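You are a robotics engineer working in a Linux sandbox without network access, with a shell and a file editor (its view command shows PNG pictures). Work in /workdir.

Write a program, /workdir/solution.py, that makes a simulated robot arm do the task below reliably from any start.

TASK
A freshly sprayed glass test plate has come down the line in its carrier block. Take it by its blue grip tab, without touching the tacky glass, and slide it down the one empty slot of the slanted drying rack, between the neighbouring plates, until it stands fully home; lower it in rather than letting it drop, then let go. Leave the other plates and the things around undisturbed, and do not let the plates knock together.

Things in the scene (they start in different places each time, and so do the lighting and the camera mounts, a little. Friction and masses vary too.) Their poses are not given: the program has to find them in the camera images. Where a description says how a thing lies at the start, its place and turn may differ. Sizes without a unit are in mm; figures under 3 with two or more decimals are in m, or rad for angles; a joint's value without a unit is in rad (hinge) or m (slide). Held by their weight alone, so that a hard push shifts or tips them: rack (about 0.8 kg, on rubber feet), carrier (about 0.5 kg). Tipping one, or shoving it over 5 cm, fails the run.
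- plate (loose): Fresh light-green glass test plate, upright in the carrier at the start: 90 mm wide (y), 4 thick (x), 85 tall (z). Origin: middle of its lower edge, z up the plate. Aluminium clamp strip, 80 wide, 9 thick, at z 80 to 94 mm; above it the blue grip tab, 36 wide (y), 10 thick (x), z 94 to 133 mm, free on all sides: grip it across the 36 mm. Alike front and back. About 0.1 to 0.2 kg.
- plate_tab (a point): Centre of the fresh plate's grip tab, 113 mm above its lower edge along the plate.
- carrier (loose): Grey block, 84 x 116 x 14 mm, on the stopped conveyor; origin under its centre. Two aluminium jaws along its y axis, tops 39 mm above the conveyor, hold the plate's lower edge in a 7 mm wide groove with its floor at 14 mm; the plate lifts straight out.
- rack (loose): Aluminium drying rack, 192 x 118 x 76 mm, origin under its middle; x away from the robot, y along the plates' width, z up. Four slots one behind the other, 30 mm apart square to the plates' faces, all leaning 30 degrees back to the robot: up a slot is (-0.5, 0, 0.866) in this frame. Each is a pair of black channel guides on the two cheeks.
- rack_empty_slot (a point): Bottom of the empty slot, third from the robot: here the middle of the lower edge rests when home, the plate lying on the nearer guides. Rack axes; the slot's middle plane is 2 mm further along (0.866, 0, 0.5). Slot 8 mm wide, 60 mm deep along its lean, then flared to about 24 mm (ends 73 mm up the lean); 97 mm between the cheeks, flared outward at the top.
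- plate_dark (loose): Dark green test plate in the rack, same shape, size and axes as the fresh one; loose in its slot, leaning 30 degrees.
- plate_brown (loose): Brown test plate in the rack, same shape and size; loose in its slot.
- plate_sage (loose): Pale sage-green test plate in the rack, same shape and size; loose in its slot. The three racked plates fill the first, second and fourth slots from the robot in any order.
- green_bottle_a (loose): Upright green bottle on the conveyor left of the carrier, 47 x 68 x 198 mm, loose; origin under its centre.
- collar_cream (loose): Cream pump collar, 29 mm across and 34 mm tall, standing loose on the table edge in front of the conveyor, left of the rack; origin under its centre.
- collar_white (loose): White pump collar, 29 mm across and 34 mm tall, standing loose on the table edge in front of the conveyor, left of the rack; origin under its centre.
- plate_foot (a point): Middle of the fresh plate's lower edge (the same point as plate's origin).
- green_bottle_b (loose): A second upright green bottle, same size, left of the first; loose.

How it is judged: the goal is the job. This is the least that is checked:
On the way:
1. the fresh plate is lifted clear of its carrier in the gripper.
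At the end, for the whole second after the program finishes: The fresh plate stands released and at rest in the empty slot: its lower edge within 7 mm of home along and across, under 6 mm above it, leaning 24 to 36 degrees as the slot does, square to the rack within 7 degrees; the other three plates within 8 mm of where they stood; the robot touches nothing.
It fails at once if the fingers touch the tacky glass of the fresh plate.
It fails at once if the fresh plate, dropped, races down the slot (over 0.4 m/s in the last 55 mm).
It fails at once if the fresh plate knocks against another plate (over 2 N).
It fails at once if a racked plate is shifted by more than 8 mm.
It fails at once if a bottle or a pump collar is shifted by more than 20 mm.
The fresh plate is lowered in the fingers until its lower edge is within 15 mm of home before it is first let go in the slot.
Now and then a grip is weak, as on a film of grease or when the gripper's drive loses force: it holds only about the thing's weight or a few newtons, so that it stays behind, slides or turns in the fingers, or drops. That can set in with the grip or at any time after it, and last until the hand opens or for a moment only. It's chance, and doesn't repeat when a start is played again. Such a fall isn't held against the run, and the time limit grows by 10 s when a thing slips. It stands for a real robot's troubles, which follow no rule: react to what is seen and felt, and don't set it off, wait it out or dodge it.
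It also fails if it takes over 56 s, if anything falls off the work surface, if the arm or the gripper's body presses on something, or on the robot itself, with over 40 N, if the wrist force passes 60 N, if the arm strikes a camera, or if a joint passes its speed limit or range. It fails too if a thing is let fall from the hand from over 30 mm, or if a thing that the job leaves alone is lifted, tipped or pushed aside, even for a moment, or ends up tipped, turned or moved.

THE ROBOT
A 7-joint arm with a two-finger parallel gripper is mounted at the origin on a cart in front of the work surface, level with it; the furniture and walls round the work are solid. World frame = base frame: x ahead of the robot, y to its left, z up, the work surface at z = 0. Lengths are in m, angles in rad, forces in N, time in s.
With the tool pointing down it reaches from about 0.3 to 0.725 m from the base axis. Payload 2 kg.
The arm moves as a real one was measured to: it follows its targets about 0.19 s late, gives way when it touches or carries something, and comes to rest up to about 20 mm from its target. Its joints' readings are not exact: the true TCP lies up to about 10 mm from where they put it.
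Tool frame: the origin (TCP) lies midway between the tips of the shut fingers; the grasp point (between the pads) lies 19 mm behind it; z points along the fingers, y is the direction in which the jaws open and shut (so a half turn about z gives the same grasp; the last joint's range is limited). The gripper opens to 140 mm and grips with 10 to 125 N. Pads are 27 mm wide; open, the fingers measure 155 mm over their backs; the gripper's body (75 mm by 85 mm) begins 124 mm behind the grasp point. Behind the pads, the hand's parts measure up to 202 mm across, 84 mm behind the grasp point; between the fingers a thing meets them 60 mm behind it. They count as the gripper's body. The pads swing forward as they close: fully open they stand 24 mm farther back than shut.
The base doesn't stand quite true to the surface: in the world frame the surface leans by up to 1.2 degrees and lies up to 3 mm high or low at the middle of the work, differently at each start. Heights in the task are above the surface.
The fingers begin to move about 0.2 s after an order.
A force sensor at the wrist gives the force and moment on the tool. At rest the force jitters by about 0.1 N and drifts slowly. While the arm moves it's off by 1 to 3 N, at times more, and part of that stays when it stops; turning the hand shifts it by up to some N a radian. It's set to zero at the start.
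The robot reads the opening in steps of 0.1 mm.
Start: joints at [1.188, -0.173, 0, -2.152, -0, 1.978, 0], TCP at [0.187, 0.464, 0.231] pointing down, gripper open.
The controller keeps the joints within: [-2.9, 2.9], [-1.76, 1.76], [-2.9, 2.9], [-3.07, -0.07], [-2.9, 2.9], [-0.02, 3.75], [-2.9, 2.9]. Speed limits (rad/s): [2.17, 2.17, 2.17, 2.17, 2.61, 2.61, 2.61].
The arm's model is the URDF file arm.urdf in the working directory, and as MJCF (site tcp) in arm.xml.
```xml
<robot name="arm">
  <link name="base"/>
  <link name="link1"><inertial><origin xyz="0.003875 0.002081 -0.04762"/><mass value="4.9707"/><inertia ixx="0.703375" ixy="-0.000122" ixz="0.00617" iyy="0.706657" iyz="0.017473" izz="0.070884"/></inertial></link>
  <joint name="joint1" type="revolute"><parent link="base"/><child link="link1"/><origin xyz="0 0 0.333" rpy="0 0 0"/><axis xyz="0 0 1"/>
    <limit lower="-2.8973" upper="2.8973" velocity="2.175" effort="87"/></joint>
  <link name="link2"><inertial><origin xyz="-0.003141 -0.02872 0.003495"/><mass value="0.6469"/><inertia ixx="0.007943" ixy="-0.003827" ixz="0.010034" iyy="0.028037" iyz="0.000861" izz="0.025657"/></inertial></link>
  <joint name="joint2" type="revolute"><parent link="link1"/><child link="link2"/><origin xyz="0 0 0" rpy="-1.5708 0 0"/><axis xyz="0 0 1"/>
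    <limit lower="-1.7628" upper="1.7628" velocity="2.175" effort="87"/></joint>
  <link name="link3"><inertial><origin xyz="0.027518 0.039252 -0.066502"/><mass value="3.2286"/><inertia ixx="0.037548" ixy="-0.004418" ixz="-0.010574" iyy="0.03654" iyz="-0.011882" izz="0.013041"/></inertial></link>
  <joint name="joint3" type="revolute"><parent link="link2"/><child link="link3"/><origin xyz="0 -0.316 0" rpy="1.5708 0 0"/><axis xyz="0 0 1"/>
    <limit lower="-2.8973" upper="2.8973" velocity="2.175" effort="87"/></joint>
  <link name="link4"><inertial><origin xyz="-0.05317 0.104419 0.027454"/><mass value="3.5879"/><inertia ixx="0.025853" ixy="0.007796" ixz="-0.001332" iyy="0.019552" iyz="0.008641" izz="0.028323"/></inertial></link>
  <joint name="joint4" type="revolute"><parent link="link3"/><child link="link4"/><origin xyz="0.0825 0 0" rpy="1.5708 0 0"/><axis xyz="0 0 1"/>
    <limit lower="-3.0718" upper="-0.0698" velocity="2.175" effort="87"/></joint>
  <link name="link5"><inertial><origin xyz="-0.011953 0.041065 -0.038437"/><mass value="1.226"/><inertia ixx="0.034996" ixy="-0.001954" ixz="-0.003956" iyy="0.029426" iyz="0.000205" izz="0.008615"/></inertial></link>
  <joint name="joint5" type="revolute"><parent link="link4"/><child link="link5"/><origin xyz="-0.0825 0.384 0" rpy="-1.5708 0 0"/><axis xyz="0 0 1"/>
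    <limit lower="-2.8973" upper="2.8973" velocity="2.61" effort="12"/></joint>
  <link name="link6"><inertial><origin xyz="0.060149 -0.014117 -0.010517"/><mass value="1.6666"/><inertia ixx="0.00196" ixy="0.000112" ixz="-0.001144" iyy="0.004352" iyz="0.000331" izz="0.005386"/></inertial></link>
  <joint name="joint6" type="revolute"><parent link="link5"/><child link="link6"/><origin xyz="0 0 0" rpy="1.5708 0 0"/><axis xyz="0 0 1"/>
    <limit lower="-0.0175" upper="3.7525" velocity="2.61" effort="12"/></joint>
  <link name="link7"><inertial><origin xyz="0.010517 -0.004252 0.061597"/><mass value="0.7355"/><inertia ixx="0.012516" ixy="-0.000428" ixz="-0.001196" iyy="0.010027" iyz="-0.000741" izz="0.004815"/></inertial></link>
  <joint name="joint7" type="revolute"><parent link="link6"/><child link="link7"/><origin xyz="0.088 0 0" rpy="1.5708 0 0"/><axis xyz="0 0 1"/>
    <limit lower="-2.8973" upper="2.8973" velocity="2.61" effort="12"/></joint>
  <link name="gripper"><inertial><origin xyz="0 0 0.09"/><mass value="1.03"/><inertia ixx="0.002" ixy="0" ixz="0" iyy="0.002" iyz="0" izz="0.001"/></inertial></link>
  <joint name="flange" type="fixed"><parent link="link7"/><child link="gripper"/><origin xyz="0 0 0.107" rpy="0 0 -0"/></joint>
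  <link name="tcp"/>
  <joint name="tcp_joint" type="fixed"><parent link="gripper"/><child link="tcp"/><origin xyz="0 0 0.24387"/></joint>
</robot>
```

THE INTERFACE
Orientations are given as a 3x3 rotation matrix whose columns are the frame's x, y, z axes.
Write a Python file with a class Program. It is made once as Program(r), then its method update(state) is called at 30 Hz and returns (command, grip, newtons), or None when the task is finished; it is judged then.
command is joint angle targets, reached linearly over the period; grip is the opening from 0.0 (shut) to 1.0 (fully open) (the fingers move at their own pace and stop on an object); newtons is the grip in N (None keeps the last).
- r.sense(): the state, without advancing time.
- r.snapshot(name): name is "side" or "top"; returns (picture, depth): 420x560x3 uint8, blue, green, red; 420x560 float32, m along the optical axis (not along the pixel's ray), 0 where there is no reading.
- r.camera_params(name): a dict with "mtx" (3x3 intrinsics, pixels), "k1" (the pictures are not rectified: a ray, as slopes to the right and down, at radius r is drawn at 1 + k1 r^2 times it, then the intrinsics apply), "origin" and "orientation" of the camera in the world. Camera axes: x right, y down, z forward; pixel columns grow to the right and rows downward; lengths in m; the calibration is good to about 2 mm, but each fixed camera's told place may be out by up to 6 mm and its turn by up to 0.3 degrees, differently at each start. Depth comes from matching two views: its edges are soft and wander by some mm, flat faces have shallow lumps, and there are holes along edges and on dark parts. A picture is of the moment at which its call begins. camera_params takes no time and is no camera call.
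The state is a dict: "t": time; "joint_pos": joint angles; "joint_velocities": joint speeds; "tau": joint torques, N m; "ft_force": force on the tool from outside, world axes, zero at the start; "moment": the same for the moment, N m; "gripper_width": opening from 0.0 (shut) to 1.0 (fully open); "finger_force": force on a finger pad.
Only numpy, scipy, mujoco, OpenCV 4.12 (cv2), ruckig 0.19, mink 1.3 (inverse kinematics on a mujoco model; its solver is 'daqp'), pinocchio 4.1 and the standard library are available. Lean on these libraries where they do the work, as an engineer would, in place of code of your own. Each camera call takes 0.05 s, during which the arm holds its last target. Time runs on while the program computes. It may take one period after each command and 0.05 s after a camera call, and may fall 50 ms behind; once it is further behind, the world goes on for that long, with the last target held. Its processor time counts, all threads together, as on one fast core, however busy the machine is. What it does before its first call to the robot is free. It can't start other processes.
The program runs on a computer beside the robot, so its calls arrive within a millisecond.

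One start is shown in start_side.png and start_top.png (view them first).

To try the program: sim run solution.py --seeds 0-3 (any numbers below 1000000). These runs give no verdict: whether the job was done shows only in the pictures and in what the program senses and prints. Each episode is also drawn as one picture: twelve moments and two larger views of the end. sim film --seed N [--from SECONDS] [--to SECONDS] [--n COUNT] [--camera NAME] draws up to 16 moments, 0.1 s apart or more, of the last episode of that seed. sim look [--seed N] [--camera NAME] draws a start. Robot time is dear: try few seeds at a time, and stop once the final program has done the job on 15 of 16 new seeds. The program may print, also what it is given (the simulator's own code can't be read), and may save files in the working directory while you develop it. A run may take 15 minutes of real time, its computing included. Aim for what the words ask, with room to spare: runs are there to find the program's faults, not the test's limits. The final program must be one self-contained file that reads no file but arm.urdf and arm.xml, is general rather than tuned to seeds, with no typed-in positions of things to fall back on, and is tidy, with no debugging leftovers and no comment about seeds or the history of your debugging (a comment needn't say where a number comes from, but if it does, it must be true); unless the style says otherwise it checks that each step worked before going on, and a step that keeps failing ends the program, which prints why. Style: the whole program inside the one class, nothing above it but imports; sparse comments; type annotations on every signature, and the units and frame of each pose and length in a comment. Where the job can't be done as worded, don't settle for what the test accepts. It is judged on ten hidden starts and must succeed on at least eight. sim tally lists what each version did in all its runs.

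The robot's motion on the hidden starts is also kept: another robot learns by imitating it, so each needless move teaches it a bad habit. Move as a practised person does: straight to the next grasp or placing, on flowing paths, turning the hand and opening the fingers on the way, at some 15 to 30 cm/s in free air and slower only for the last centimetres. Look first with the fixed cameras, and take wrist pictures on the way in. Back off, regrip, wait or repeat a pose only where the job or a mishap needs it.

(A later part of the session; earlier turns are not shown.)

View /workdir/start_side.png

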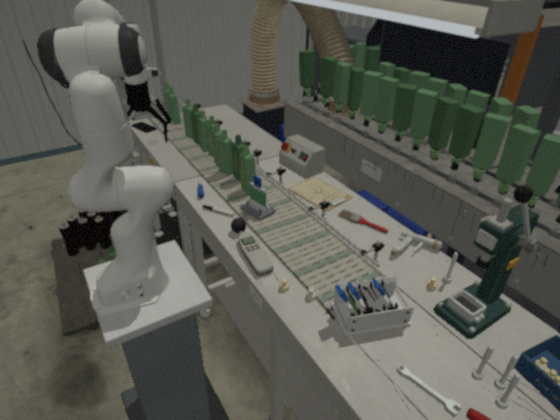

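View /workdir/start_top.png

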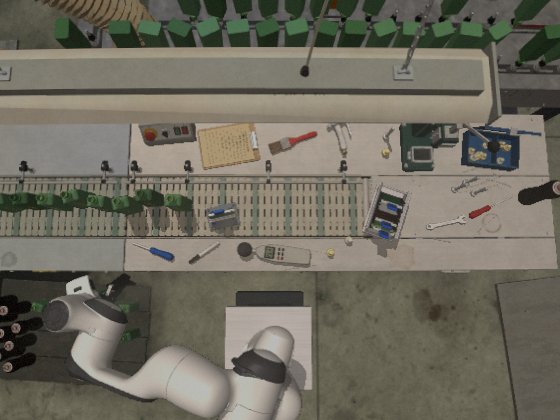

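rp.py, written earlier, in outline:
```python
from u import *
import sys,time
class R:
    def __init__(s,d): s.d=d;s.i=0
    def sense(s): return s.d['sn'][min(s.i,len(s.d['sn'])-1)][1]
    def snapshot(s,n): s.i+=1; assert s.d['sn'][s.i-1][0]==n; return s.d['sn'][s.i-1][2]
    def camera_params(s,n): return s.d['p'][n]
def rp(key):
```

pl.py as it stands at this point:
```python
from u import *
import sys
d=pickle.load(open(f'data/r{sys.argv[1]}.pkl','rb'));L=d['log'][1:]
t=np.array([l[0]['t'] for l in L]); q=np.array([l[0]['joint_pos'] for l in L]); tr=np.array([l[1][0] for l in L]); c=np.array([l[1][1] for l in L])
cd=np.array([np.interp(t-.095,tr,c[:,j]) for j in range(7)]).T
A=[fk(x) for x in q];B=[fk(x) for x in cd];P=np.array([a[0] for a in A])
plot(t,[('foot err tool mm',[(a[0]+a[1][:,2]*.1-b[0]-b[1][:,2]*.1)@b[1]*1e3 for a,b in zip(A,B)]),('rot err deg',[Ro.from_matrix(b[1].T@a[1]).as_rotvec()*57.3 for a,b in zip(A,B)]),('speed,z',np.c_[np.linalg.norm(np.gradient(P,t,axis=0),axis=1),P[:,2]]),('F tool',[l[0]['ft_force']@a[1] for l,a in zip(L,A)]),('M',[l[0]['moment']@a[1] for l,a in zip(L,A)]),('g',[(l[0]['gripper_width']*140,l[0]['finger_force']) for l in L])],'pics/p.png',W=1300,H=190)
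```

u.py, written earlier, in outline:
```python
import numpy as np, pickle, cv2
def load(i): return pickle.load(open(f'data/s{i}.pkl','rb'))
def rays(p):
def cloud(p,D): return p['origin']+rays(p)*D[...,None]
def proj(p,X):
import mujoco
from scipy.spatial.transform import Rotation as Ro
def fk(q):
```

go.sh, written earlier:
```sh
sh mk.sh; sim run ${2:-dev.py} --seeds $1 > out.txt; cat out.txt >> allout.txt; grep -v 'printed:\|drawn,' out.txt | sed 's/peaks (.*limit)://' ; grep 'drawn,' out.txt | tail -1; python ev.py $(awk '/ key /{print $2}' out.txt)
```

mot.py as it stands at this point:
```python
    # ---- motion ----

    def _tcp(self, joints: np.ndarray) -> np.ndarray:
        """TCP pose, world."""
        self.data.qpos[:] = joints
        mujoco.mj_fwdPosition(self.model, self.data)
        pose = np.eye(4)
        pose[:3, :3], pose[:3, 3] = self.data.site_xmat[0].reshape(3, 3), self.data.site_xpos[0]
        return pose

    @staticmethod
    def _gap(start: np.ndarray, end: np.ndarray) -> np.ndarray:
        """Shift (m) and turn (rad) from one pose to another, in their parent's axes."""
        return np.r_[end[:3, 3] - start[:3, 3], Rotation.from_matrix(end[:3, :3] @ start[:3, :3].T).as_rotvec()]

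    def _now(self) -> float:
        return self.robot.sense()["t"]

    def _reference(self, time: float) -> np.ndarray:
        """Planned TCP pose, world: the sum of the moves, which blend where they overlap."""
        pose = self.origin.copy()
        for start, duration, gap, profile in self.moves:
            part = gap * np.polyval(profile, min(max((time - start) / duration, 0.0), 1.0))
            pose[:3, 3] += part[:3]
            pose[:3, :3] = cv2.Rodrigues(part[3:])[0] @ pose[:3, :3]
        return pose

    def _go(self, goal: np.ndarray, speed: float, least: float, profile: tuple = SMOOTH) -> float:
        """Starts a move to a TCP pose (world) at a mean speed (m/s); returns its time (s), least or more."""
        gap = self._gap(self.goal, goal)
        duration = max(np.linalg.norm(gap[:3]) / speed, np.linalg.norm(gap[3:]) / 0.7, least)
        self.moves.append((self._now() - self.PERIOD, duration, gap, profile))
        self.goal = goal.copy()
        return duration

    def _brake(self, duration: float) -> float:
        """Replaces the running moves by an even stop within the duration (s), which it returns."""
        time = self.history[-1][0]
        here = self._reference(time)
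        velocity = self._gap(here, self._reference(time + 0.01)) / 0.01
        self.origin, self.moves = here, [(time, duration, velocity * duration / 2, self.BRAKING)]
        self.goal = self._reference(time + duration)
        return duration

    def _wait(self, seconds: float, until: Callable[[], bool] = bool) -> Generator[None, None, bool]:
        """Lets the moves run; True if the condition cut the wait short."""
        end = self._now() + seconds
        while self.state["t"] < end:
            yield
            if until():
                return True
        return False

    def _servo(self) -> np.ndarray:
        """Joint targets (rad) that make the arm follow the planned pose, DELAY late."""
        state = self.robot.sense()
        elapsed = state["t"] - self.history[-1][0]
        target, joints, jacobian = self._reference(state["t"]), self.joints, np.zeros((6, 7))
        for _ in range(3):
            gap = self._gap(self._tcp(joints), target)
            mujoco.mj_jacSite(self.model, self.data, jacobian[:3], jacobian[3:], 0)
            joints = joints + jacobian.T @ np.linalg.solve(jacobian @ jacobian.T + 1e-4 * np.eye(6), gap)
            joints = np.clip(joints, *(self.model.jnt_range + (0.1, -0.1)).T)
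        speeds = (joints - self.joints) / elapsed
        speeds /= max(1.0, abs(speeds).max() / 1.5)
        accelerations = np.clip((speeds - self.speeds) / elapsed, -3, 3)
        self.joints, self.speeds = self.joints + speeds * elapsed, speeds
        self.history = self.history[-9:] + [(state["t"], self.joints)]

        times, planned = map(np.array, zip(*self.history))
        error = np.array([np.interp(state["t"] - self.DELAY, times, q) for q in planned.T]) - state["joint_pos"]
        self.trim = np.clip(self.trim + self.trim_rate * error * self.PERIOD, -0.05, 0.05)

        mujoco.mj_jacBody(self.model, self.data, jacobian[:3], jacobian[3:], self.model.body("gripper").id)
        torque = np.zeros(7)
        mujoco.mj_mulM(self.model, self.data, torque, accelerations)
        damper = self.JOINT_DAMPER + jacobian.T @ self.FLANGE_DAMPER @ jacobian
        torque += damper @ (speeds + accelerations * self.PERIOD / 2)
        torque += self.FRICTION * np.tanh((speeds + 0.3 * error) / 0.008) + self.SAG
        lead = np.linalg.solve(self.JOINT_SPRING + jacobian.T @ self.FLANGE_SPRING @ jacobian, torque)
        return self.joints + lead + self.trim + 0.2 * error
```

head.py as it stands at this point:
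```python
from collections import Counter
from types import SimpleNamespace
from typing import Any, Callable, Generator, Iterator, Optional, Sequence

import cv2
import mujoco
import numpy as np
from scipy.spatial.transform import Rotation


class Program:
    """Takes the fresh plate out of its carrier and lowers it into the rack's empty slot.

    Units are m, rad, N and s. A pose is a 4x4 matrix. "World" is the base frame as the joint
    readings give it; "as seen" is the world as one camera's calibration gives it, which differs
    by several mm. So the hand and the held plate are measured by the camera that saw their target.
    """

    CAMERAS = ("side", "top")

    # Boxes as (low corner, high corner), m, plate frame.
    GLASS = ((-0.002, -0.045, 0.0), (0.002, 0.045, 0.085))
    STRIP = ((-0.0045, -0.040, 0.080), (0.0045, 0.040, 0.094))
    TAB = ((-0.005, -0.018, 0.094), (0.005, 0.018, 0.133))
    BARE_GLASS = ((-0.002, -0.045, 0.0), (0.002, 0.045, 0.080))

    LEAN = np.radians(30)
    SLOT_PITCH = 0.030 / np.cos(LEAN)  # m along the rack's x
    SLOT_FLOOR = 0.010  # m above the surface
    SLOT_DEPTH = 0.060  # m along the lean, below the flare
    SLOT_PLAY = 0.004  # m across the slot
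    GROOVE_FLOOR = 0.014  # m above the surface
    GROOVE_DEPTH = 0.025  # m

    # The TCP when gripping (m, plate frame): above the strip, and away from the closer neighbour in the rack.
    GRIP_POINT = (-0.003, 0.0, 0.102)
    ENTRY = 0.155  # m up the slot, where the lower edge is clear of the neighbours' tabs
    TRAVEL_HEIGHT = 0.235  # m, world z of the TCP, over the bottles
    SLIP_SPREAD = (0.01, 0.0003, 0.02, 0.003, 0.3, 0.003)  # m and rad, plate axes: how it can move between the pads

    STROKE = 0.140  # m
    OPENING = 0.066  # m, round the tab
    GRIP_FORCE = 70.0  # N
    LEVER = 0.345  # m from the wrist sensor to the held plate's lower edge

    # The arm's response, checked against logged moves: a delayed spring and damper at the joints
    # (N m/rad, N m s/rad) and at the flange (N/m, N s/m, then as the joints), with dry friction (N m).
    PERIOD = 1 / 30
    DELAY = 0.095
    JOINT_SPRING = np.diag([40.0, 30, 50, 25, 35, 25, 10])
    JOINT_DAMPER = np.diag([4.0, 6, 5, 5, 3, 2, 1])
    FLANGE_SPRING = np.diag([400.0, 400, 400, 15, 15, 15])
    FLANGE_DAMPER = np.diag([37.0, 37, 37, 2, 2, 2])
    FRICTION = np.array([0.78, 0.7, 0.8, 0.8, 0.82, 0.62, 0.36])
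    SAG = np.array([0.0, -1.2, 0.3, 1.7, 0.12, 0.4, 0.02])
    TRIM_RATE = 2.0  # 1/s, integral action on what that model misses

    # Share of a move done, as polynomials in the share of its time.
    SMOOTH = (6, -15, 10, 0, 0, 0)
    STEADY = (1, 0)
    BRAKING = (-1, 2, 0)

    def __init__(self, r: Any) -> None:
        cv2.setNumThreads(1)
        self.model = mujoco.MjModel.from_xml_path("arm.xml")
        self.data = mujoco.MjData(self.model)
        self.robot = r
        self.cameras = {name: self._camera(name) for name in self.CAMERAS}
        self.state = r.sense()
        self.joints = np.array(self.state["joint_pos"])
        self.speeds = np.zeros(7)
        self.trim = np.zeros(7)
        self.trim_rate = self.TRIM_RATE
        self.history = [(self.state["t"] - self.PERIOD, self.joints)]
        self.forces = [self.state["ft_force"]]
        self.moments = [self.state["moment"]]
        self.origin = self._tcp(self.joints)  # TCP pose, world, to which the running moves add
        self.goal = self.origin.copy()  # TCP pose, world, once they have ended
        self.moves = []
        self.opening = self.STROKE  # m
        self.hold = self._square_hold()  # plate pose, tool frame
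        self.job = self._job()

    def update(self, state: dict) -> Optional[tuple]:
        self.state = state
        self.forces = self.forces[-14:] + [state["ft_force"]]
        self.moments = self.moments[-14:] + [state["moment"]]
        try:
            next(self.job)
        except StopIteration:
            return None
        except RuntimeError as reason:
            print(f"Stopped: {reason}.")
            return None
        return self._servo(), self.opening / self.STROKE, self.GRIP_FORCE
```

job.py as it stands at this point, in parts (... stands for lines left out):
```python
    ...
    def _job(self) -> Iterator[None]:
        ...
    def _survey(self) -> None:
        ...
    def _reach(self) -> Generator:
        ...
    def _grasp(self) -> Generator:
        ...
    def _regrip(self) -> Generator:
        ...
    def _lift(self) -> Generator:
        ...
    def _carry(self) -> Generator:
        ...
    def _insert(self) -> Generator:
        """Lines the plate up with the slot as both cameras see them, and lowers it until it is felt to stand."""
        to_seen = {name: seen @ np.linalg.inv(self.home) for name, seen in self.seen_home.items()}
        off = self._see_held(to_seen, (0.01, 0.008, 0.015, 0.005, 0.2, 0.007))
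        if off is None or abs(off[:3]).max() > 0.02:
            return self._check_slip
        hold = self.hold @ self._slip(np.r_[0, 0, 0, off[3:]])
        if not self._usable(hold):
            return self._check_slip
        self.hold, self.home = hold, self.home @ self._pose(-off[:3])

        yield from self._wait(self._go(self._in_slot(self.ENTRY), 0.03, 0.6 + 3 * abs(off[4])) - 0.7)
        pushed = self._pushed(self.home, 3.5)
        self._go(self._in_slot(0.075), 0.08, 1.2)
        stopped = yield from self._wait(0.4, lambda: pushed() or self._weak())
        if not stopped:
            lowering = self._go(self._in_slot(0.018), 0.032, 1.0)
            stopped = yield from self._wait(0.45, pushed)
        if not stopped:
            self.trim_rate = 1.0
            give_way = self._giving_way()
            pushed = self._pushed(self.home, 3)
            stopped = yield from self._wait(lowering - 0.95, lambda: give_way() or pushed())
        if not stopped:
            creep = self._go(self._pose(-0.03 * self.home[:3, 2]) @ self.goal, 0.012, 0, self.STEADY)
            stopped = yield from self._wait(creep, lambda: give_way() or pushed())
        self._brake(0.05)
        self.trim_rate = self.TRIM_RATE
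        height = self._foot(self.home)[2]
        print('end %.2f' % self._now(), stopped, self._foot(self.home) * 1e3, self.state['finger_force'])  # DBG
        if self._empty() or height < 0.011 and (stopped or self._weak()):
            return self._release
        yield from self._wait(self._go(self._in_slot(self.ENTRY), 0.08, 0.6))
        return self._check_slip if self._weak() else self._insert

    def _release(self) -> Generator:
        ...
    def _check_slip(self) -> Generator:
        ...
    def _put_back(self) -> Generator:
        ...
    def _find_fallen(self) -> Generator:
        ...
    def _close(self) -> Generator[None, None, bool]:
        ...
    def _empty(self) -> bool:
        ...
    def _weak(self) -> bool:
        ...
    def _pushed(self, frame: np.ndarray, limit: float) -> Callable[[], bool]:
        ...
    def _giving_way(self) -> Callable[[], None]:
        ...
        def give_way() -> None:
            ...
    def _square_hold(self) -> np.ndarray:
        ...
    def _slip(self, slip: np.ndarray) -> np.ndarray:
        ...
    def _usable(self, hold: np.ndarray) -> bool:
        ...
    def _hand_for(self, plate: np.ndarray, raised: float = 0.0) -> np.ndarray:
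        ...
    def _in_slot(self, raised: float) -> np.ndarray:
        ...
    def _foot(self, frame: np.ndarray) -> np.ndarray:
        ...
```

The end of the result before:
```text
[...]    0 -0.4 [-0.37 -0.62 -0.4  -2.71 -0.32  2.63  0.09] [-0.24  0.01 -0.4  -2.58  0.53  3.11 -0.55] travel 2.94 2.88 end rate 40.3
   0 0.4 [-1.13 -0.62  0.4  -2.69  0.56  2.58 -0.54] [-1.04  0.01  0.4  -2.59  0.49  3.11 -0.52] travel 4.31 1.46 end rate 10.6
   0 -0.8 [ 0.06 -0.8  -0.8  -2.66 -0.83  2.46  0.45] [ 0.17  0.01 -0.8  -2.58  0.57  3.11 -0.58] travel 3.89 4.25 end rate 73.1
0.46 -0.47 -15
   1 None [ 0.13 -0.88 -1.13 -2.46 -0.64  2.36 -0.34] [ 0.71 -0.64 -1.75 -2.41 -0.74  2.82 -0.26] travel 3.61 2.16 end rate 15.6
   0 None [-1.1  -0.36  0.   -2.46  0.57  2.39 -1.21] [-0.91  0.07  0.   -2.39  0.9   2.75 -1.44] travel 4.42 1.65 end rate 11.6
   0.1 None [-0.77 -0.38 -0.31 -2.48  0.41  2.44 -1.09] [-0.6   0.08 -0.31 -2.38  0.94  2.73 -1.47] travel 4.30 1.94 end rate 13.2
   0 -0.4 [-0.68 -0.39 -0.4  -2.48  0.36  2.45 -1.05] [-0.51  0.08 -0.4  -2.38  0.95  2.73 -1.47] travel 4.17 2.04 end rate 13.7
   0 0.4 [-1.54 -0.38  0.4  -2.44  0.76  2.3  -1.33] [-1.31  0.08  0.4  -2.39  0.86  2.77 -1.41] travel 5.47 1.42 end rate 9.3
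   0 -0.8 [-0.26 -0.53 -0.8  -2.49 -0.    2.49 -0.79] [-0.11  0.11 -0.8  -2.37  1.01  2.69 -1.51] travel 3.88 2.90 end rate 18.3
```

```bash
cd /workdir; python - <<'E'
s=open('mot.py').read()
s=s.replace('''self.joints, np.zeros((6, 7))
''','''self.joints.copy(), np.zeros((6, 7))
        joints[2] = self.SWIVEL * (self.start_bearing - np.arctan2(target[1, 3], target[0, 3]))
''').replace('''jacobian[3:], 0)
''','''jacobian[3:], 0)
            jacobian[:, 2] = 0
''')
open('mot.py','w').write(s)
s=open('head.py').read()
s=s.replace("\n\n    # Share of","\n    SWIVEL = 0.18  # rad of joint 3 per rad swung to the right; keeps clear of a singular posture at the rack\n\n    # Share of").replace("        self.moves = []\n","        self.moves = []\n        self.start_bearing = np.arctan2(self.origin[1, 3], self.origin[0, 3])\n")
open('head.py','w').write(s)
s=open('job.py').read()
s=s.replace("0.012, 0, self.STEADY","0.010, 0, self.STEADY").replace("_in_slot(0.018)","_in_slot(0.016)")
open('job.py','w').write(s)
E
sh go.sh 6; grep -q Traceback out.txt || sh go.sh 7-15
```

```text
seed 6: ran (14.08 s, 0.05 s of it while the program computed)
   {'wrist_N': 2.82, 'joint_speed': 0.52}
    0.10 _reach
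    fingers 0.8491799235343933 [-3.8  0.5  5.3] 120
    2.90 _grasp
    grip 33.705 68.64868958481566 [ 1.1 -0.6  0.1  0.1 -1.9 -2.9]
    4.27 _lift
    held 5.02 0.96 [-0.5  0.   3.8] [-0.   1.3  0. ]
    5.02 _carry
    8.05 _insert
    held 8.15 0.82 [1.9 8.3 5.6] [-0.  -0.6 -0.2]
    end 11.05 True [ 6.5 -0.3  6. ] 69.30410257299627
    11.05 _release
    final side [-0.2 -8.3 -9.5] 0.3833865821361542
    final top [0. 0. 0.] 0.47585996985435486
    Stopped: the plate is out of the hand but is not seen at home in its slot.
    key 31381
1 run
seed 6 drawn, picture: /workdir/pics/film_24_6.png
31381 side moved [0.6 0.6 0.2] fresh [ 0.1 -1.  -0.7] top moved [3.  0.9] fresh [ 0.1  1.5 -0.4] vmax j7 -1.27 at 6.7
seed 7: ran (14.0 s, 0.05 s of it while the program computed)
   {'wrist_N': 3.85, 'joint_speed': 0.44}
    0.15 _reach
    fingers 0.8237888216972351 [-6.5  2.6  2. ] 63
    3.10 _grasp
    grip 33.705 68.46031052510739 [ 1.2 -1.2  0.1 -0.  -1.9 -2.2]
    4.47 _lift
    held 5.22 0.94 [1.  0.  2.6] [-0.   2.4 -0. ]
    5.22 _carry
    7.58 _insert
    held 7.68 0.96 [-2.8  8.4  4.2] [-0.1  1.1 -0.1]
    end 11.02 True [ 3.2 -1.5  2.4] 68.85651783245407
    11.02 _release
    final side [-1.3 -1.5 -1.9] 0.5942268371582031
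    The plate stands in its slot.
    key 29267
seed 8: ran (14.7 s, 0.05 s of it while the program computed)
   {'wrist_N': 3.06, 'joint_speed': 0.44}
    0.15 _reach
    fingers 0.8017577528953552 [-5.2 -2.1  3.4] 30
    3.03 _grasp
    grip 33.495000000000005 68.48101636052888 [ 1.2  0.2  0.2  0.6 -2.  -0. ]
    4.40 _lift
    held 5.15 0.95 [ 1.5  0.  -0.4] [-0.   1.6 -0. ]
    5.15 _carry
    8.02 _insert
    held 8.12 0.92 [-0.8  3.6  3.9] [-0.2  0.1  0.3]
    end 11.72 True [ 4.  -0.8  1.2] 68.8726277231035
    11.72 _release
    final side [-1.3 -1.4 -1.7] 0.5841520428657532
    The plate stands in its slot.
    key 29297
seed 9: ran (14.03 s, 0.08 s of it while the program computed)
   {'wrist_N': 5.9, 'joint_speed': 0.48}
    0.18 _reach
    fingers 0.7986342310905457 [-3.   6.8  3.6] 68
    3.50 _grasp
    grip 33.809999999999995 69.3174282059573 [ 3.6 -0.1  2.5 -2.5 -7.9  5.3]
    4.87 _lift
    held 5.58 0.97 [-4.4  0.   2.9] [ 0.   2.  -0.1]
    5.58 _carry
    7.45 _insert
    held 7.55 0.94 [-5.8  8.6  1.9] [0.2 3.  1. ]
    end 11.05 True [ 4.  -1.7  1.6] 69.68504970259687
    11.05 _release
    final side [0. 0. 0.] 0.6230109333992004
    The plate stands in its slot.
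    key 30225
seed 10: ran (16.3 s, 0.08 s of it while the program computed)
   {'wrist_N': 14.4, 'joint_speed': 0.52}
    0.18 _reach
    fingers 0.7833158373832703 [-5.7  6.3  3.3] 0
    3.43 _grasp
    grip 33.705 68.77741429315334 [ 1.3 -1.2  0.5 -0.4 -2.6 -0.5]
    4.80 _lift
    held 5.52 0.93 [0.8 0.  3.2] [-0.   1.9  0. ]
    5.52 _carry
    7.35 _insert
    held 7.45 0.94 [-6.1  8.1  2.4] [-0.1 -0.3 -0. ]
    end 8.45 True [ 2.8 -1.1 76.2] 75.95412131398916
    9.58 _insert
    held 9.68 0.82 [-0.5  0.8 -2.1] [-0.   5.5 -0.9]
    end 13.32 True [ 6.7 -0.4  0.3] 72.8380661085248
    13.32 _release
    final side [3.4 1.  0.5] 0.6527515053749084
    The plate stands in its slot.
    key 31760
seed 11: ran (13.85 s)
   {'wrist_N': 2.39, 'joint_speed': 0.55}
    0.10 _reach
    fingers 0.8730756640434265 [-9.1  4.2  6.2] 14
    2.92 _grasp
    grip 33.705 68.50473305793912 [ 1.2 -0.1  0.1  0.5 -1.9 -0.7]
    4.28 _lift
    held 5.00 0.94 [ 3.9  0.  -2.8] [-0.   2.9  0.1]
    5.00 _carry
    7.70 _insert
    held 7.80 0.91 [-1.2  5.   6.7] [ 0.2 -0.4  1. ]
    end 10.87 True [ 3.7 -0.6  3.3] 69.09490744572395
    10.87 _release
    final side [0. 0. 0.] 0.5926481485366821
    The plate stands in its slot.
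    key 27141
seed 12: ran (14.0 s, 0.05 s of it while the program computed)
   {'wrist_N': 4.03, 'joint_speed': 0.51}
    0.15 _reach
    fingers 0.8988237977027893 [-10.5   3.9   2.3] 79
    2.70 _grasp
    grip 33.705 68.47523299971357 [ 1.2 -0.6  0.1  0.6 -1.6 -1.7]
    4.07 _lift
    held 4.78 0.94 [ 1.8 -0.   3.3] [-0.  2. -0.]
    4.78 _carry
    8.08 _insert
    held 8.18 0.88 [ 0.1 10.9  7.7] [0.  1.2 0.1]
    end 11.02 True [ 5.1 -1.1  5.4] 69.2120560926571
    11.02 _release
    final side [0. 0. 0.] 0.562768280506134
    The plate stands in its slot.
    key 26613
seed 13: ran (14.07 s, 0.07 s of it while the program computed)
   {'wrist_N': 3.48, 'joint_speed': 0.51}
    0.17 _reach
    fingers 0.8272173404693604 [-5.   2.1  4.6] 75
    3.12 _grasp
    grip 33.705 68.5028794372829 [ 1.1 -0.8  0.1 -0.2 -1.9 -1. ]
    4.48 _lift
    held 5.20 0.96 [-0.6 -0.   3. ] [-0.   0.6  0. ]
    5.20 _carry
    7.73 _insert
    held 7.83 0.88 [-0.7  7.4  5.4] [ 0.  -1.  -0.2]
    end 11.03 True [ 4.4 -0.6  3.5] 69.22394767552703
    11.03 _release
    final side [ 0.4 -2.4 -2.9] 0.4776774048805237
    final top [-3.2 -0.5  1.4] 0.5516861081123352
    The plate stands in its slot.
    key 32524
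seed 14: ran (21.82 s, 0.06 s of it while the program computed)
   {'wrist_N': 4.09, 'joint_speed': 0.47}
    0.16 _reach
    fingers 0.7768292427062988 [-6.3  7.6  0.9] 124
    3.38 _grasp
    grip 33.705 68.44409982974639 [ 1.1 -1.3  0.1  0.4 -2.   0.2]
    4.74 _lift
    held 5.46 0.98 [-0.2  0.   1.2] [-0.1  0.4 -0. ]
    5.46 _carry
    6.06 _check_slip
    held 6.51 0.94 [-1.6  0.   2.1] [ 0.  -1.  -0.3]
    6.51 _put_back
    held 8.69 0.97 [ 1.   0.  -0.7] [ 0.   1.2 -0.2]
    putback [ 1.3 -0.1  1. ]
    standing 10.6417 0.9372963355290123 [-1.3  1.2 46.9]
    10.64 _regrip
    standing 11.2583 0.9322673267358587 [-1.4 -0.9 33.4]
    11.26 _grasp
    grip 33.809999999999995 68.53387660031072 [ 1.3 -0.6 -1.2 -1.3 -3.  -2.2]
    12.12 _lift
    held 12.84 0.97 [-3.6  0.1  3.6] [ 0.  -1.5 -0.2]
    12.84 _carry
    15.14 _insert
    held 15.24 0.97 [-5.1  7.2  4.3] [-0.2 -1.3  0.3]
    end 18.84 True [ 4.3 -1.3  1. ] 69.0868431608719
    18.84 _release
    final side [-2.1  0.1  1.2] 0.696202278137207
    The plate stands in its slot.
    key 26792
seed 15: ran (20.48 s, 0.12 s of it while the program computed)
   {'wrist_N': 5.29, 'joint_speed': 0.5}
    0.22 _reach
    fingers 0.8695182800292969 [-9.9  2.9  2.3] 99
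    3.23 _grasp
    grip 33.809999999999995 68.53922728578993 [ 1.3 -1.2  0.1  0.2 -1.7 -1.2]
    4.60 _lift
    held 5.32 0.94 [-0.9  0.   2.2] [-0.   0.1  0.1]
    5.32 _carry
    8.52 _insert
    held 8.62 0.86 [-2.6  8.1  4.4] [ 0.3 -1.7  0.2]
    end 9.85 True [ 5.6 -1.8 58.8] 68.9795364135125
    11.15 _insert
    held 11.25 0.90 [-0.7 -0.  -1.2] [ 0.2 -0.4 -0. ]
    end 12.48 True [ 5.6 -1.3 60.7] 69.87025415004268
    13.78 _insert
    held 13.88 0.90 [ 0.2 -0.4  0.3] [ 0.2  0.1 -0.1]
    end 15.08 True [ 5.9 -1.7 61.2] 70.12550041418791
    16.38 _insert
    held 16.48 0.90 [-0.1 -0.3 -0.1] [ 0.3 -0.1 -0. ]
    end 17.75 True [ 5.6 -1.8 57.9] 69.6373567343926
    19.08 _insert
    Stopped: the step 'insert' keeps failing.
    key 28067
9 run
seed 15 drawn, picture: /workdir/pics/film_33_15.png
29267 side moved [0.1 0.1 0.1] fresh [ 0.3 -1.  -1. ] top moved [1.7 0.2] fresh [-0.3 -1.2  0.2] vmax j7 -1.10 at 6.7
29297 side moved [1.7 0.3 0.5] fresh [ 0.2 -1.4 -1.2] top moved [2.5 0.3] fresh [-0.5 -2.4  0.3] vmax j1 -0.95 at 1.6
30225 side moved [0.2 0.9 0.1] fresh [ 0.1 -0.3 -0.3] top moved [2.4 0.2] fresh [0.2 0.1 0. ] vmax j1 -1.05 at 2.0
31760 side moved [5.3 5.2 4.5] fresh [ 3.9 -1.2  0.7] top moved [5.5 4.6] fresh [4.5 1.3 0.6] vmax j1 -1.14 at 2.0
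27141 side moved [0.3 0.  0.2] fresh [-0.1 -0.2 -0.3] top moved [2.5 0.3] fresh [-0.   0.4 -0.1] vmax j7 -1.42 at 6.6
26613 side moved [0.4 0.4 0.1] fresh [ 0.1 -0.5 -0.4] top moved [3.1 0.4] fresh [ 0.  -1.3  0.3] vmax j7 -1.33 at 6.7
32524 side moved [0.2 0.1 0.2] fresh [-0.2  0.  -0.1] top moved [2.4 0.2] fresh [-0.  -0.7  0.1] vmax j7 -1.33 at 6.7
26792 side moved [0.3 0.4 0.2] fresh [-0.3 -0.8 -0.8] top moved [2.7 0.9] fresh [ 0.3 -0.9  0.2] vmax j1 -1.03 at 1.9
28067 side moved [0.7 1.4 0.7] fresh [-0.9  2.7  1.5] top moved [13.4  0.1] fresh [0.9 0.1 0.1] vmax j7 -1.29 at 7.1
```

```bash
cd /workdir; cat > t5.py <<'E'
from rp import *
rows=[]
for k,t0,t1 in (('31760',8.2,8.7),('28067',9.45,10.05)):
    p,V,d=rp(k);np.set_printoptions(precision=2)
    L=[l for l in d['log'] if t0<l[0]['t']<t1]
    for l in L:
        Rr=fk(l[0]['joint_pos'])[1];print('%.2f'%l[0]['t'],(l[0]['ft_force']-L[0][0]['ft_force'])@p.home[:3,:3],(l[0]['moment']-L[0][0]['moment'])@p.home[:3,:3],(inv(p.home)@p._tcp(l[0]['joint_pos'])@p.hold)[:3,3]*1e3)
    ts={n:p.seen_home[n]@inv(p.home) for n in p.CAMERAS};p.robot.i=4
    x=p._see_held(ts,(0.01, 0.008, 0.015, 0.005, 0.2, 0.007));row=[]
    for v in V[4:6]:
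        H=ts[v.name]@v.hand;row.append(draw(p,v,[p._corners(H@p.hold@p._slip(x),b) for b in (p.BARE_GLASS,p.STRIP)]))
    for v in V[:2]:
        F=p.seen_home[v.name]@p._pose(turn=(0,p.LEAN,0))
        row.append(draw(p,v,p._racked_parts(p.seen_home[v.name])[0][1]+[p._corners(F,((-.13,-.059,.066),(.062,.059,.0661)))],w=49,k=4))
    rows.append(np.hstack(row))
cv2.imwrite('pics/a.png',np.vstack(rows))
import glob
for f in glob.glob('data/r*.pkl'):
    p,V,d=rp(f[6:11]);v=V[0];F=p.seen_home['side']@p._pose(turn=(0,p.LEAN,0));Q=p._apply(inv(F),p._points(v,v.depth>0))
    Q=Q[(abs(Q[:,1]+.054)<.012)&(Q[:,2]>.005)&(Q[:,2]<.042)&(Q[:,0]>-.11)&(Q[:,0]<.04)];c=np.polyfit(Q[:,0],Q[:,1],1)
    print(f,'cheek %.1f %.1f'%(np.degrees(c[0]),(c[1]-.035*c[0])*1e3),'yaw %.1f'%np.degrees(np.arctan2(F[1,0],F[0,0])),F[:3,3],p.groove[:3,3])
E
python t5.py
```

View /workdir/pics/a.png

```text
8.22 [0. 0. 0.] [0. 0. 0.] [  8.88 -10.43  99.57]
8.25 [0.73 0.19 0.04] [-0. -0.  0.] [  8.9  -10.48  94.95]
8.28 [ 1.35  0.32 -0.47] [-0.01 -0.01 -0.  ] [  8.99 -10.49  90.37]
8.32 [2.19 0.27 0.36] [-0.02 -0.05  0.  ] [  9.35 -10.61  86.04]
8.35 [ 1.7  -0.03 -0.42] [-0.01 -0.06  0.  ] [ 10.01 -10.82  82.1 ]
8.38 [ 1.25  1.   -1.07] [-0.01 -0.05  0.01] [ 10.44 -10.84  78.14]
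8.42 [ 0.86  0.25 -0.7 ] [-0.   -0.04 -0.  ] [ 10.67 -10.76  74.23]
8.45 [-0.98  7.85 26.6 ] [ 2.1   0.34 -0.01] [ 10.89 -10.72  70.51]
8.48 [1.25 1.18 8.65] [ 0.08  0.9  -0.11] [ 13.27 -11.33  69.19]
8.52 [1.08 2.34 9.55] [ 0.47  0.49 -0.05] [ 14.71 -11.8   68.31]
8.55 [1.15 1.22 7.09] [ 0.19  0.46 -0.07] [ 15.96 -12.15  67.79]
8.58 [0.5  1.75 4.34] [ 0.12  0.65 -0.07] [ 16.34 -12.35  67.84]
8.62 [1.35 0.97 3.11] [ 0.22  0.24 -0.04] [ 16.17 -12.48  68.1 ]
8.65 [1.88 0.59 2.29] [ 0.08 -0.21  0.01] [ 15.7  -12.52  68.29]
8.68 [2.16 0.38 0.57] [ 0.02 -0.44  0.03] [ 15.46 -12.58  68.48]
held 9.58 0.94 [-8.31  9.07  6.46] [ 0.08 -0.15 -0.1 ]
9.48 [0. 0. 0.] [0. 0. 0.] [ 3.82 -9.72 83.63]
9.52 [0.61 0.17 0.21] [-0.01 -0.   -0.  ] [ 3.99 -9.76 79.27]
9.55 [-0.09 -0.77 -0.48] [-0.   -0.01  0.01] [ 4.18 -9.8  75.06]
9.58 [-0.41 -1.35  0.02] [ 0.   -0.02  0.  ] [ 4.41 -9.83 71.04]
9.62 [-0.81 -0.41  0.04] [-0.   -0.02 -0.  ] [ 4.6  -9.86 67.24]
9.65 [-0.17 -0.09  0.08] [ 0.   -0.03 -0.  ] [ 4.83 -9.88 63.69]
9.68 [-0.31 -0.17  0.38] [ 0.09 -0.23 -0.02] [ 4.97 -9.87 60.38]
9.72 [ 1.6  -0.33  2.75] [ 0.3  -0.69 -0.09] [  5.7 -10.1  57.6]
9.75 [ 1.57 -0.88  2.35] [ 0.22 -0.58 -0.07] [  7.07 -10.5   55.48]
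9.78 [ 1.05 -0.39  1.81] [ 0.33 -0.02 -0.15] [  8.37 -10.89  53.78]
9.82 [ 0.45 -0.04  3.85] [ 0.19  0.49 -0.26] [  8.87 -11.03  52.29]
9.85 [0.58 0.94 4.15] [ 0.27  0.34 -0.29] [  8.66 -11.21  50.89]
9.88 [1.1  0.23 3.96] [ 0.3  -0.13 -0.28] [  8.19 -11.4   49.59]
9.92 [1.28 0.74 4.09] [ 0.27 -0.35 -0.24] [  7.96 -11.62  48.32]
9.95 [1.48 0.31 2.49] [ 0.18 -0.36 -0.23] [  8.05 -11.95  47.19]
9.98 [1.44 0.15 1.09] [-0.01 -0.39 -0.24] [  8.06 -12.11  46.67]
10.02 [ 1.31  0.02 -1.31] [ 0.15 -0.32 -0.25] [  8.1  -12.09  46.72]
held 11.15 0.85 [-6.21  8.36  8.39] [ 0.31 -1.46  0.23]
data/r32524.pkl cheek -1.0 -54.0 yaw -9.7 [ 0.49 -0.38  0.01] [0.51 0.05 0.01]
data/r29267.pkl cheek -0.2 -53.3 yaw -25.8 [ 0.46 -0.36  0.  ] [0.51 0.05 0.02]
data/r27571.pkl cheek -1.2 -55.4 yaw -17.9 [ 0.49 -0.41  0.  ] [ 0.49 -0.11  0.01]
data/r33269.pkl cheek -1.6 -52.2 yaw -17.9 [ 0.48 -0.42  0.01] [0.51 0.07 0.01]
data/r28347.pkl cheek -0.5 -53.6 yaw -26.9 [ 0.46 -0.4   0.  ] [0.53 0.09 0.02]
data/r30704.pkl cheek 0.1 -51.7 yaw -33.8 [ 0.5  -0.42  0.  ] [ 0.46 -0.12  0.02]
data/r31760.pkl cheek -1.0 -53.4 yaw -23.5 [ 0.51 -0.44  0.01] [ 0.45 -0.09  0.01]
data/r31381.pkl cheek -0.5 -53.2 yaw -9.5 [ 0.45 -0.44  0.01] [0.46 0.07 0.02]
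data/r29297.pkl cheek -0.2 -53.0 yaw -27.0 [ 0.53 -0.48  0.01] [0.49 0.07 0.02]
data/r32717.pkl cheek 0.3 -55.9 yaw -20.1 [ 0.55 -0.47  0.01] [ 0.51 -0.    0.01]
data/r27141.pkl cheek -1.4 -52.6 yaw -18.8 [ 0.46 -0.39  0.02] [0.48 0.08 0.01]
data/r26613.pkl cheek -2.0 -54.0 yaw -17.3 [ 0.46 -0.41  0.01] [0.49 0.17 0.01]
data/r26792.pkl cheek -0.3 -51.1 yaw -31.7 [ 0.46 -0.48  0.01] [ 0.5  -0.05  0.01]
data/r28067.pkl cheek -1.2 -54.9 yaw -8.6 [ 0.49 -0.47 -0.  ] [0.54 0.05 0.01]
data/r30225.pkl cheek -0.6 -55.1 yaw -31.3 [ 0.46 -0.42  0.01] [ 0.49 -0.08  0.01]
data/r28682.pkl cheek -0.5 -51.1 yaw -29.4 [ 0.46 -0.45  0.01] [ 0.51 -0.07  0.02]
```

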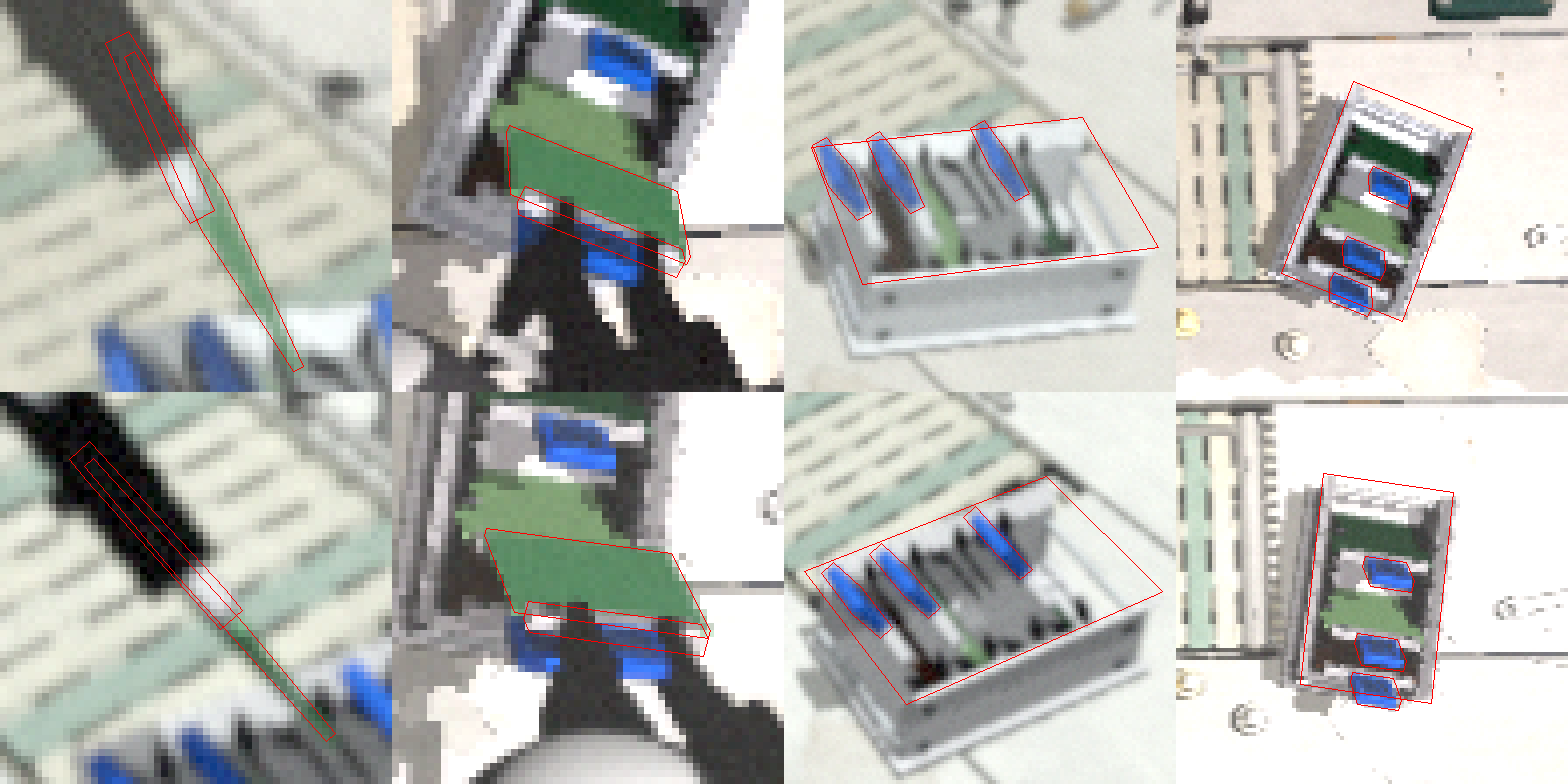

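```bash
cd /workdir; python pl.py 31760; sim film --seed 10 --from 8.2 --to 8.5 --n 4 --camera side; python - <<'E'
from u import *
L=pickle.load(open('data/r31760.pkl','rb'))['log']
print(np.array([(l[0]['t'],l[0]['finger_force'],l[0]['gripper_width']*140) for l in L if 7.3<l[0]['t']<8.8]).T)
import glob,os
f=max(glob.glob('pics/film*'),key=os.path.getmtime);im=cv2.imread(f);print(f,im.shape);cv2.imwrite('pics/a.png',im)
E
```

View /workdir/pics/a.png

```text
picture: /workdir/pics/part_0_10.png
[[ 7.32  7.35  7.48  7.52  7.55  7.58  7.62  7.65  7.68  7.72  7.75  7.78  7.82  7.85  7.88  7.92  7.95  7.98  8.02  8.05  8.08  8.12  8.15  8.18  8.22  8.25  8.28
   8.32  8.35  8.38  8.42  8.45  8.48  8.52  8.55  8.58  8.62  8.65  8.68  8.72  8.75  8.78]
 [68.62 68.62 68.62 68.62 68.62 68.62 68.62 68.62 68.62 68.62 68.62 68.62 68.62 68.63 68.63 68.63 68.15 66.64 28.52 72.39 72.39 72.39 72.4  72.4  72.41 72.41 72.41
  72.51 72.54 72.53 72.53 75.95 73.44 73.61 73.47 73.21 72.88 72.81 72.74 72.71 72.54 72.53]
 [33.7  33.7  33.7  33.7  33.7  33.7  33.7  33.7  33.7  33.7  33.7  33.7  33.7  33.7  33.7  33.7  33.7  33.7  34.97 33.39 33.39 33.39 33.39 33.39 33.39 33.39 33.39
  33.39 33.39 33.39 33.39 33.5  33.39 33.39 33.39 33.39 33.39 33.39 33.39 33.39 33.39 33.39]]
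pics/film_33_15.png (1125, 1200, 3)
```

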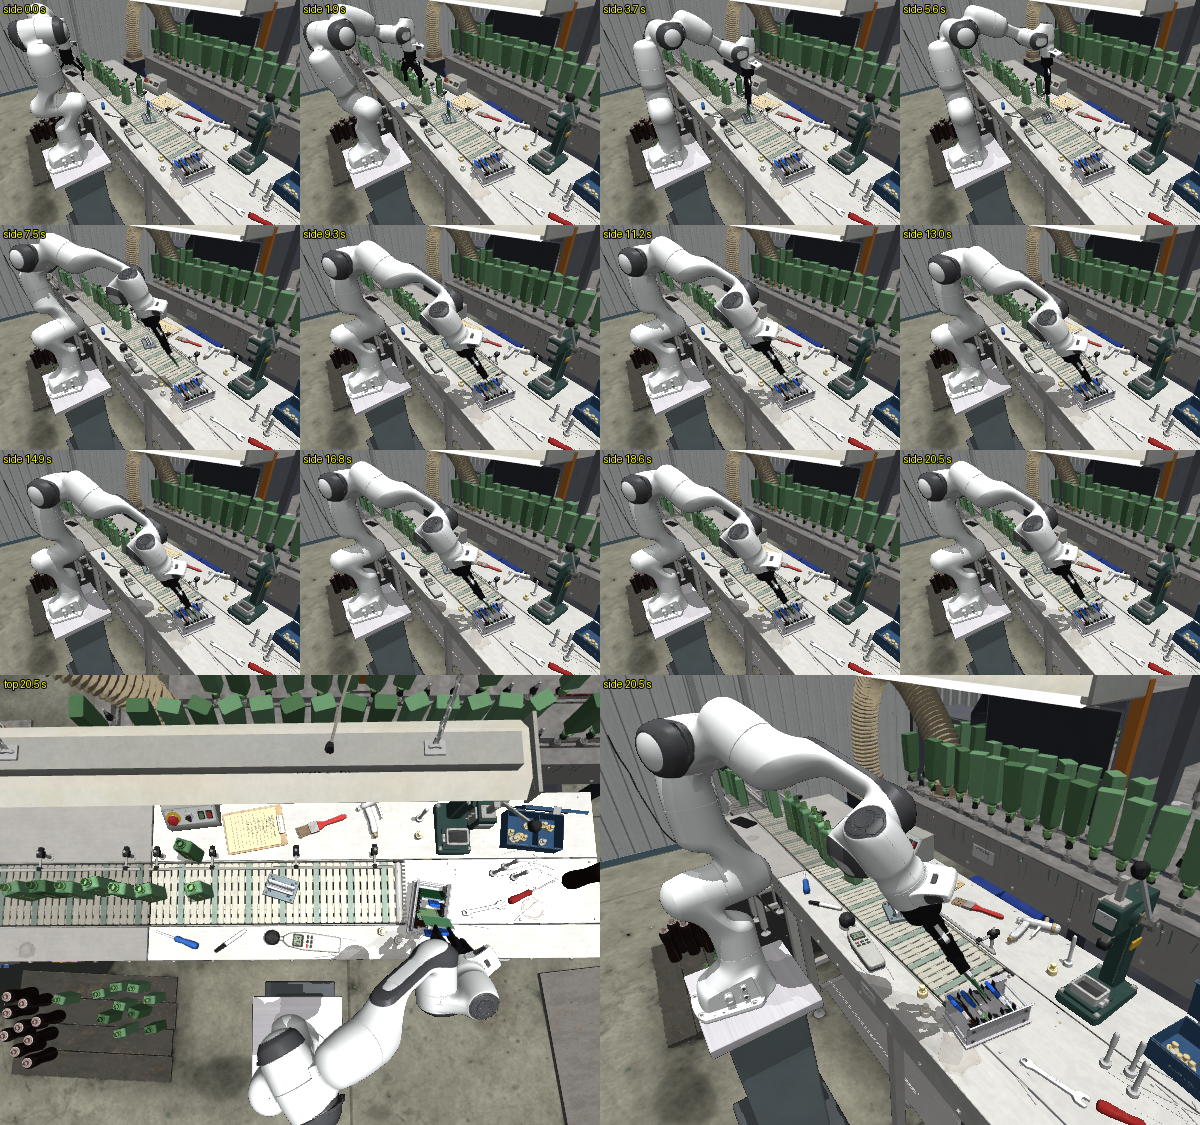

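```bash
cd /workdir; cat > t6.py <<'E'
from rp import *
import glob
def edge(p,v,ys):
    F=p.seen_home[v.name]@p._pose(turn=(0,p.LEAN,0));G=np.stack(np.meshgrid(np.arange(-.11,.035,.002),ys,[.06],indexing='ij'),-1)[:,:,0];A=np.radians(np.arange(-5,5.01,.2));S=[]
    for a in A:
        px=p._project(v,p._apply(F@p._pose(turn=(0,0,a)),G.reshape(-1,3))).astype('float32').reshape(*G.shape[:2],2)
        pr=cv2.remap(v.grey,px,None,cv2.INTER_CUBIC).mean(0);S.append((np.diff(pr)[np.diff(ys)<.002]**2).sum())
    return np.degrees(A[np.argmax(S)])
for f in sorted(glob.glob('data/r*.pkl')):
    p,V,d=rp(f[6:11]);v=V[0];F=p.seen_home['side']@p._pose(turn=(0,p.LEAN,0));Q=p._apply(inv(F),p._points(v,v.depth>0))
    Q=Q[(abs(Q[:,1]+.054)<.012)&(Q[:,2]>.005)&(Q[:,2]<.042)&(Q[:,0]>-.11)&(Q[:,0]<.04)];c=np.polyfit(Q[:,0],Q[:,1],1)
    b=np.arange(.042,.075,.001)
    L=[l for l in d['log'] if l[0]['finger_force']>50];mz=[l[0]['moment']@p.home[:3,2] for l in L]
    print(f,'cheek %.1f'%np.degrees(c[0]),'top %.1f  side %.1f'%(edge(p,V[1],np.r_[-b[::-1],b]),edge(p,V[0],np.arange(-.14,-.045,.001))),'Mz %.2f'%(np.mean(mz[-35:-15])-np.mean(mz[-90:-80])))
cv2.imwrite('pics/a.png',pickle.load(open('data/r28067.pkl','rb'))['sn'][1][2][0])
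E
python t6.py
```

View /workdir/pics/a.png

```text
data/r26613.pkl cheek -2.0 top -1.6  side -1.2 Mz -0.09
data/r26792.pkl cheek -0.3 top -0.4  side -0.2 Mz -0.00
data/r27141.pkl cheek -1.4 top -0.6  side 0.0 Mz -0.03
data/r27571.pkl cheek -1.2 top -1.6  side -1.6 Mz -0.04
data/r28067.pkl cheek -1.2 top -1.4  side -1.8 Mz -0.12
data/r28347.pkl cheek -0.5 top -0.8  side -0.8 Mz -0.01
data/r28682.pkl cheek -0.5 top -0.8  side -0.6 Mz -0.02
data/r29267.pkl cheek -0.2 top -0.4  side -0.8 Mz 0.01
data/r29297.pkl cheek -0.2 top 0.0  side -0.2 Mz -0.00
data/r30225.pkl cheek -0.6 top -1.2  side -1.0 Mz -0.00
data/r30704.pkl cheek 0.1 top -0.6  side -1.0 Mz -0.03
data/r31381.pkl cheek -0.5 top -0.4  side -0.6 Mz 0.04
data/r31760.pkl cheek -1.0 top -1.2  side -1.4 Mz 0.03
data/r32524.pkl cheek -1.0 top -1.4  side -1.6 Mz -0.03
data/r32717.pkl cheek 0.3 top -0.8  side -0.4 Mz -0.01
data/r33269.pkl cheek -1.6 top -1.0  side -1.2 Mz -0.02
```

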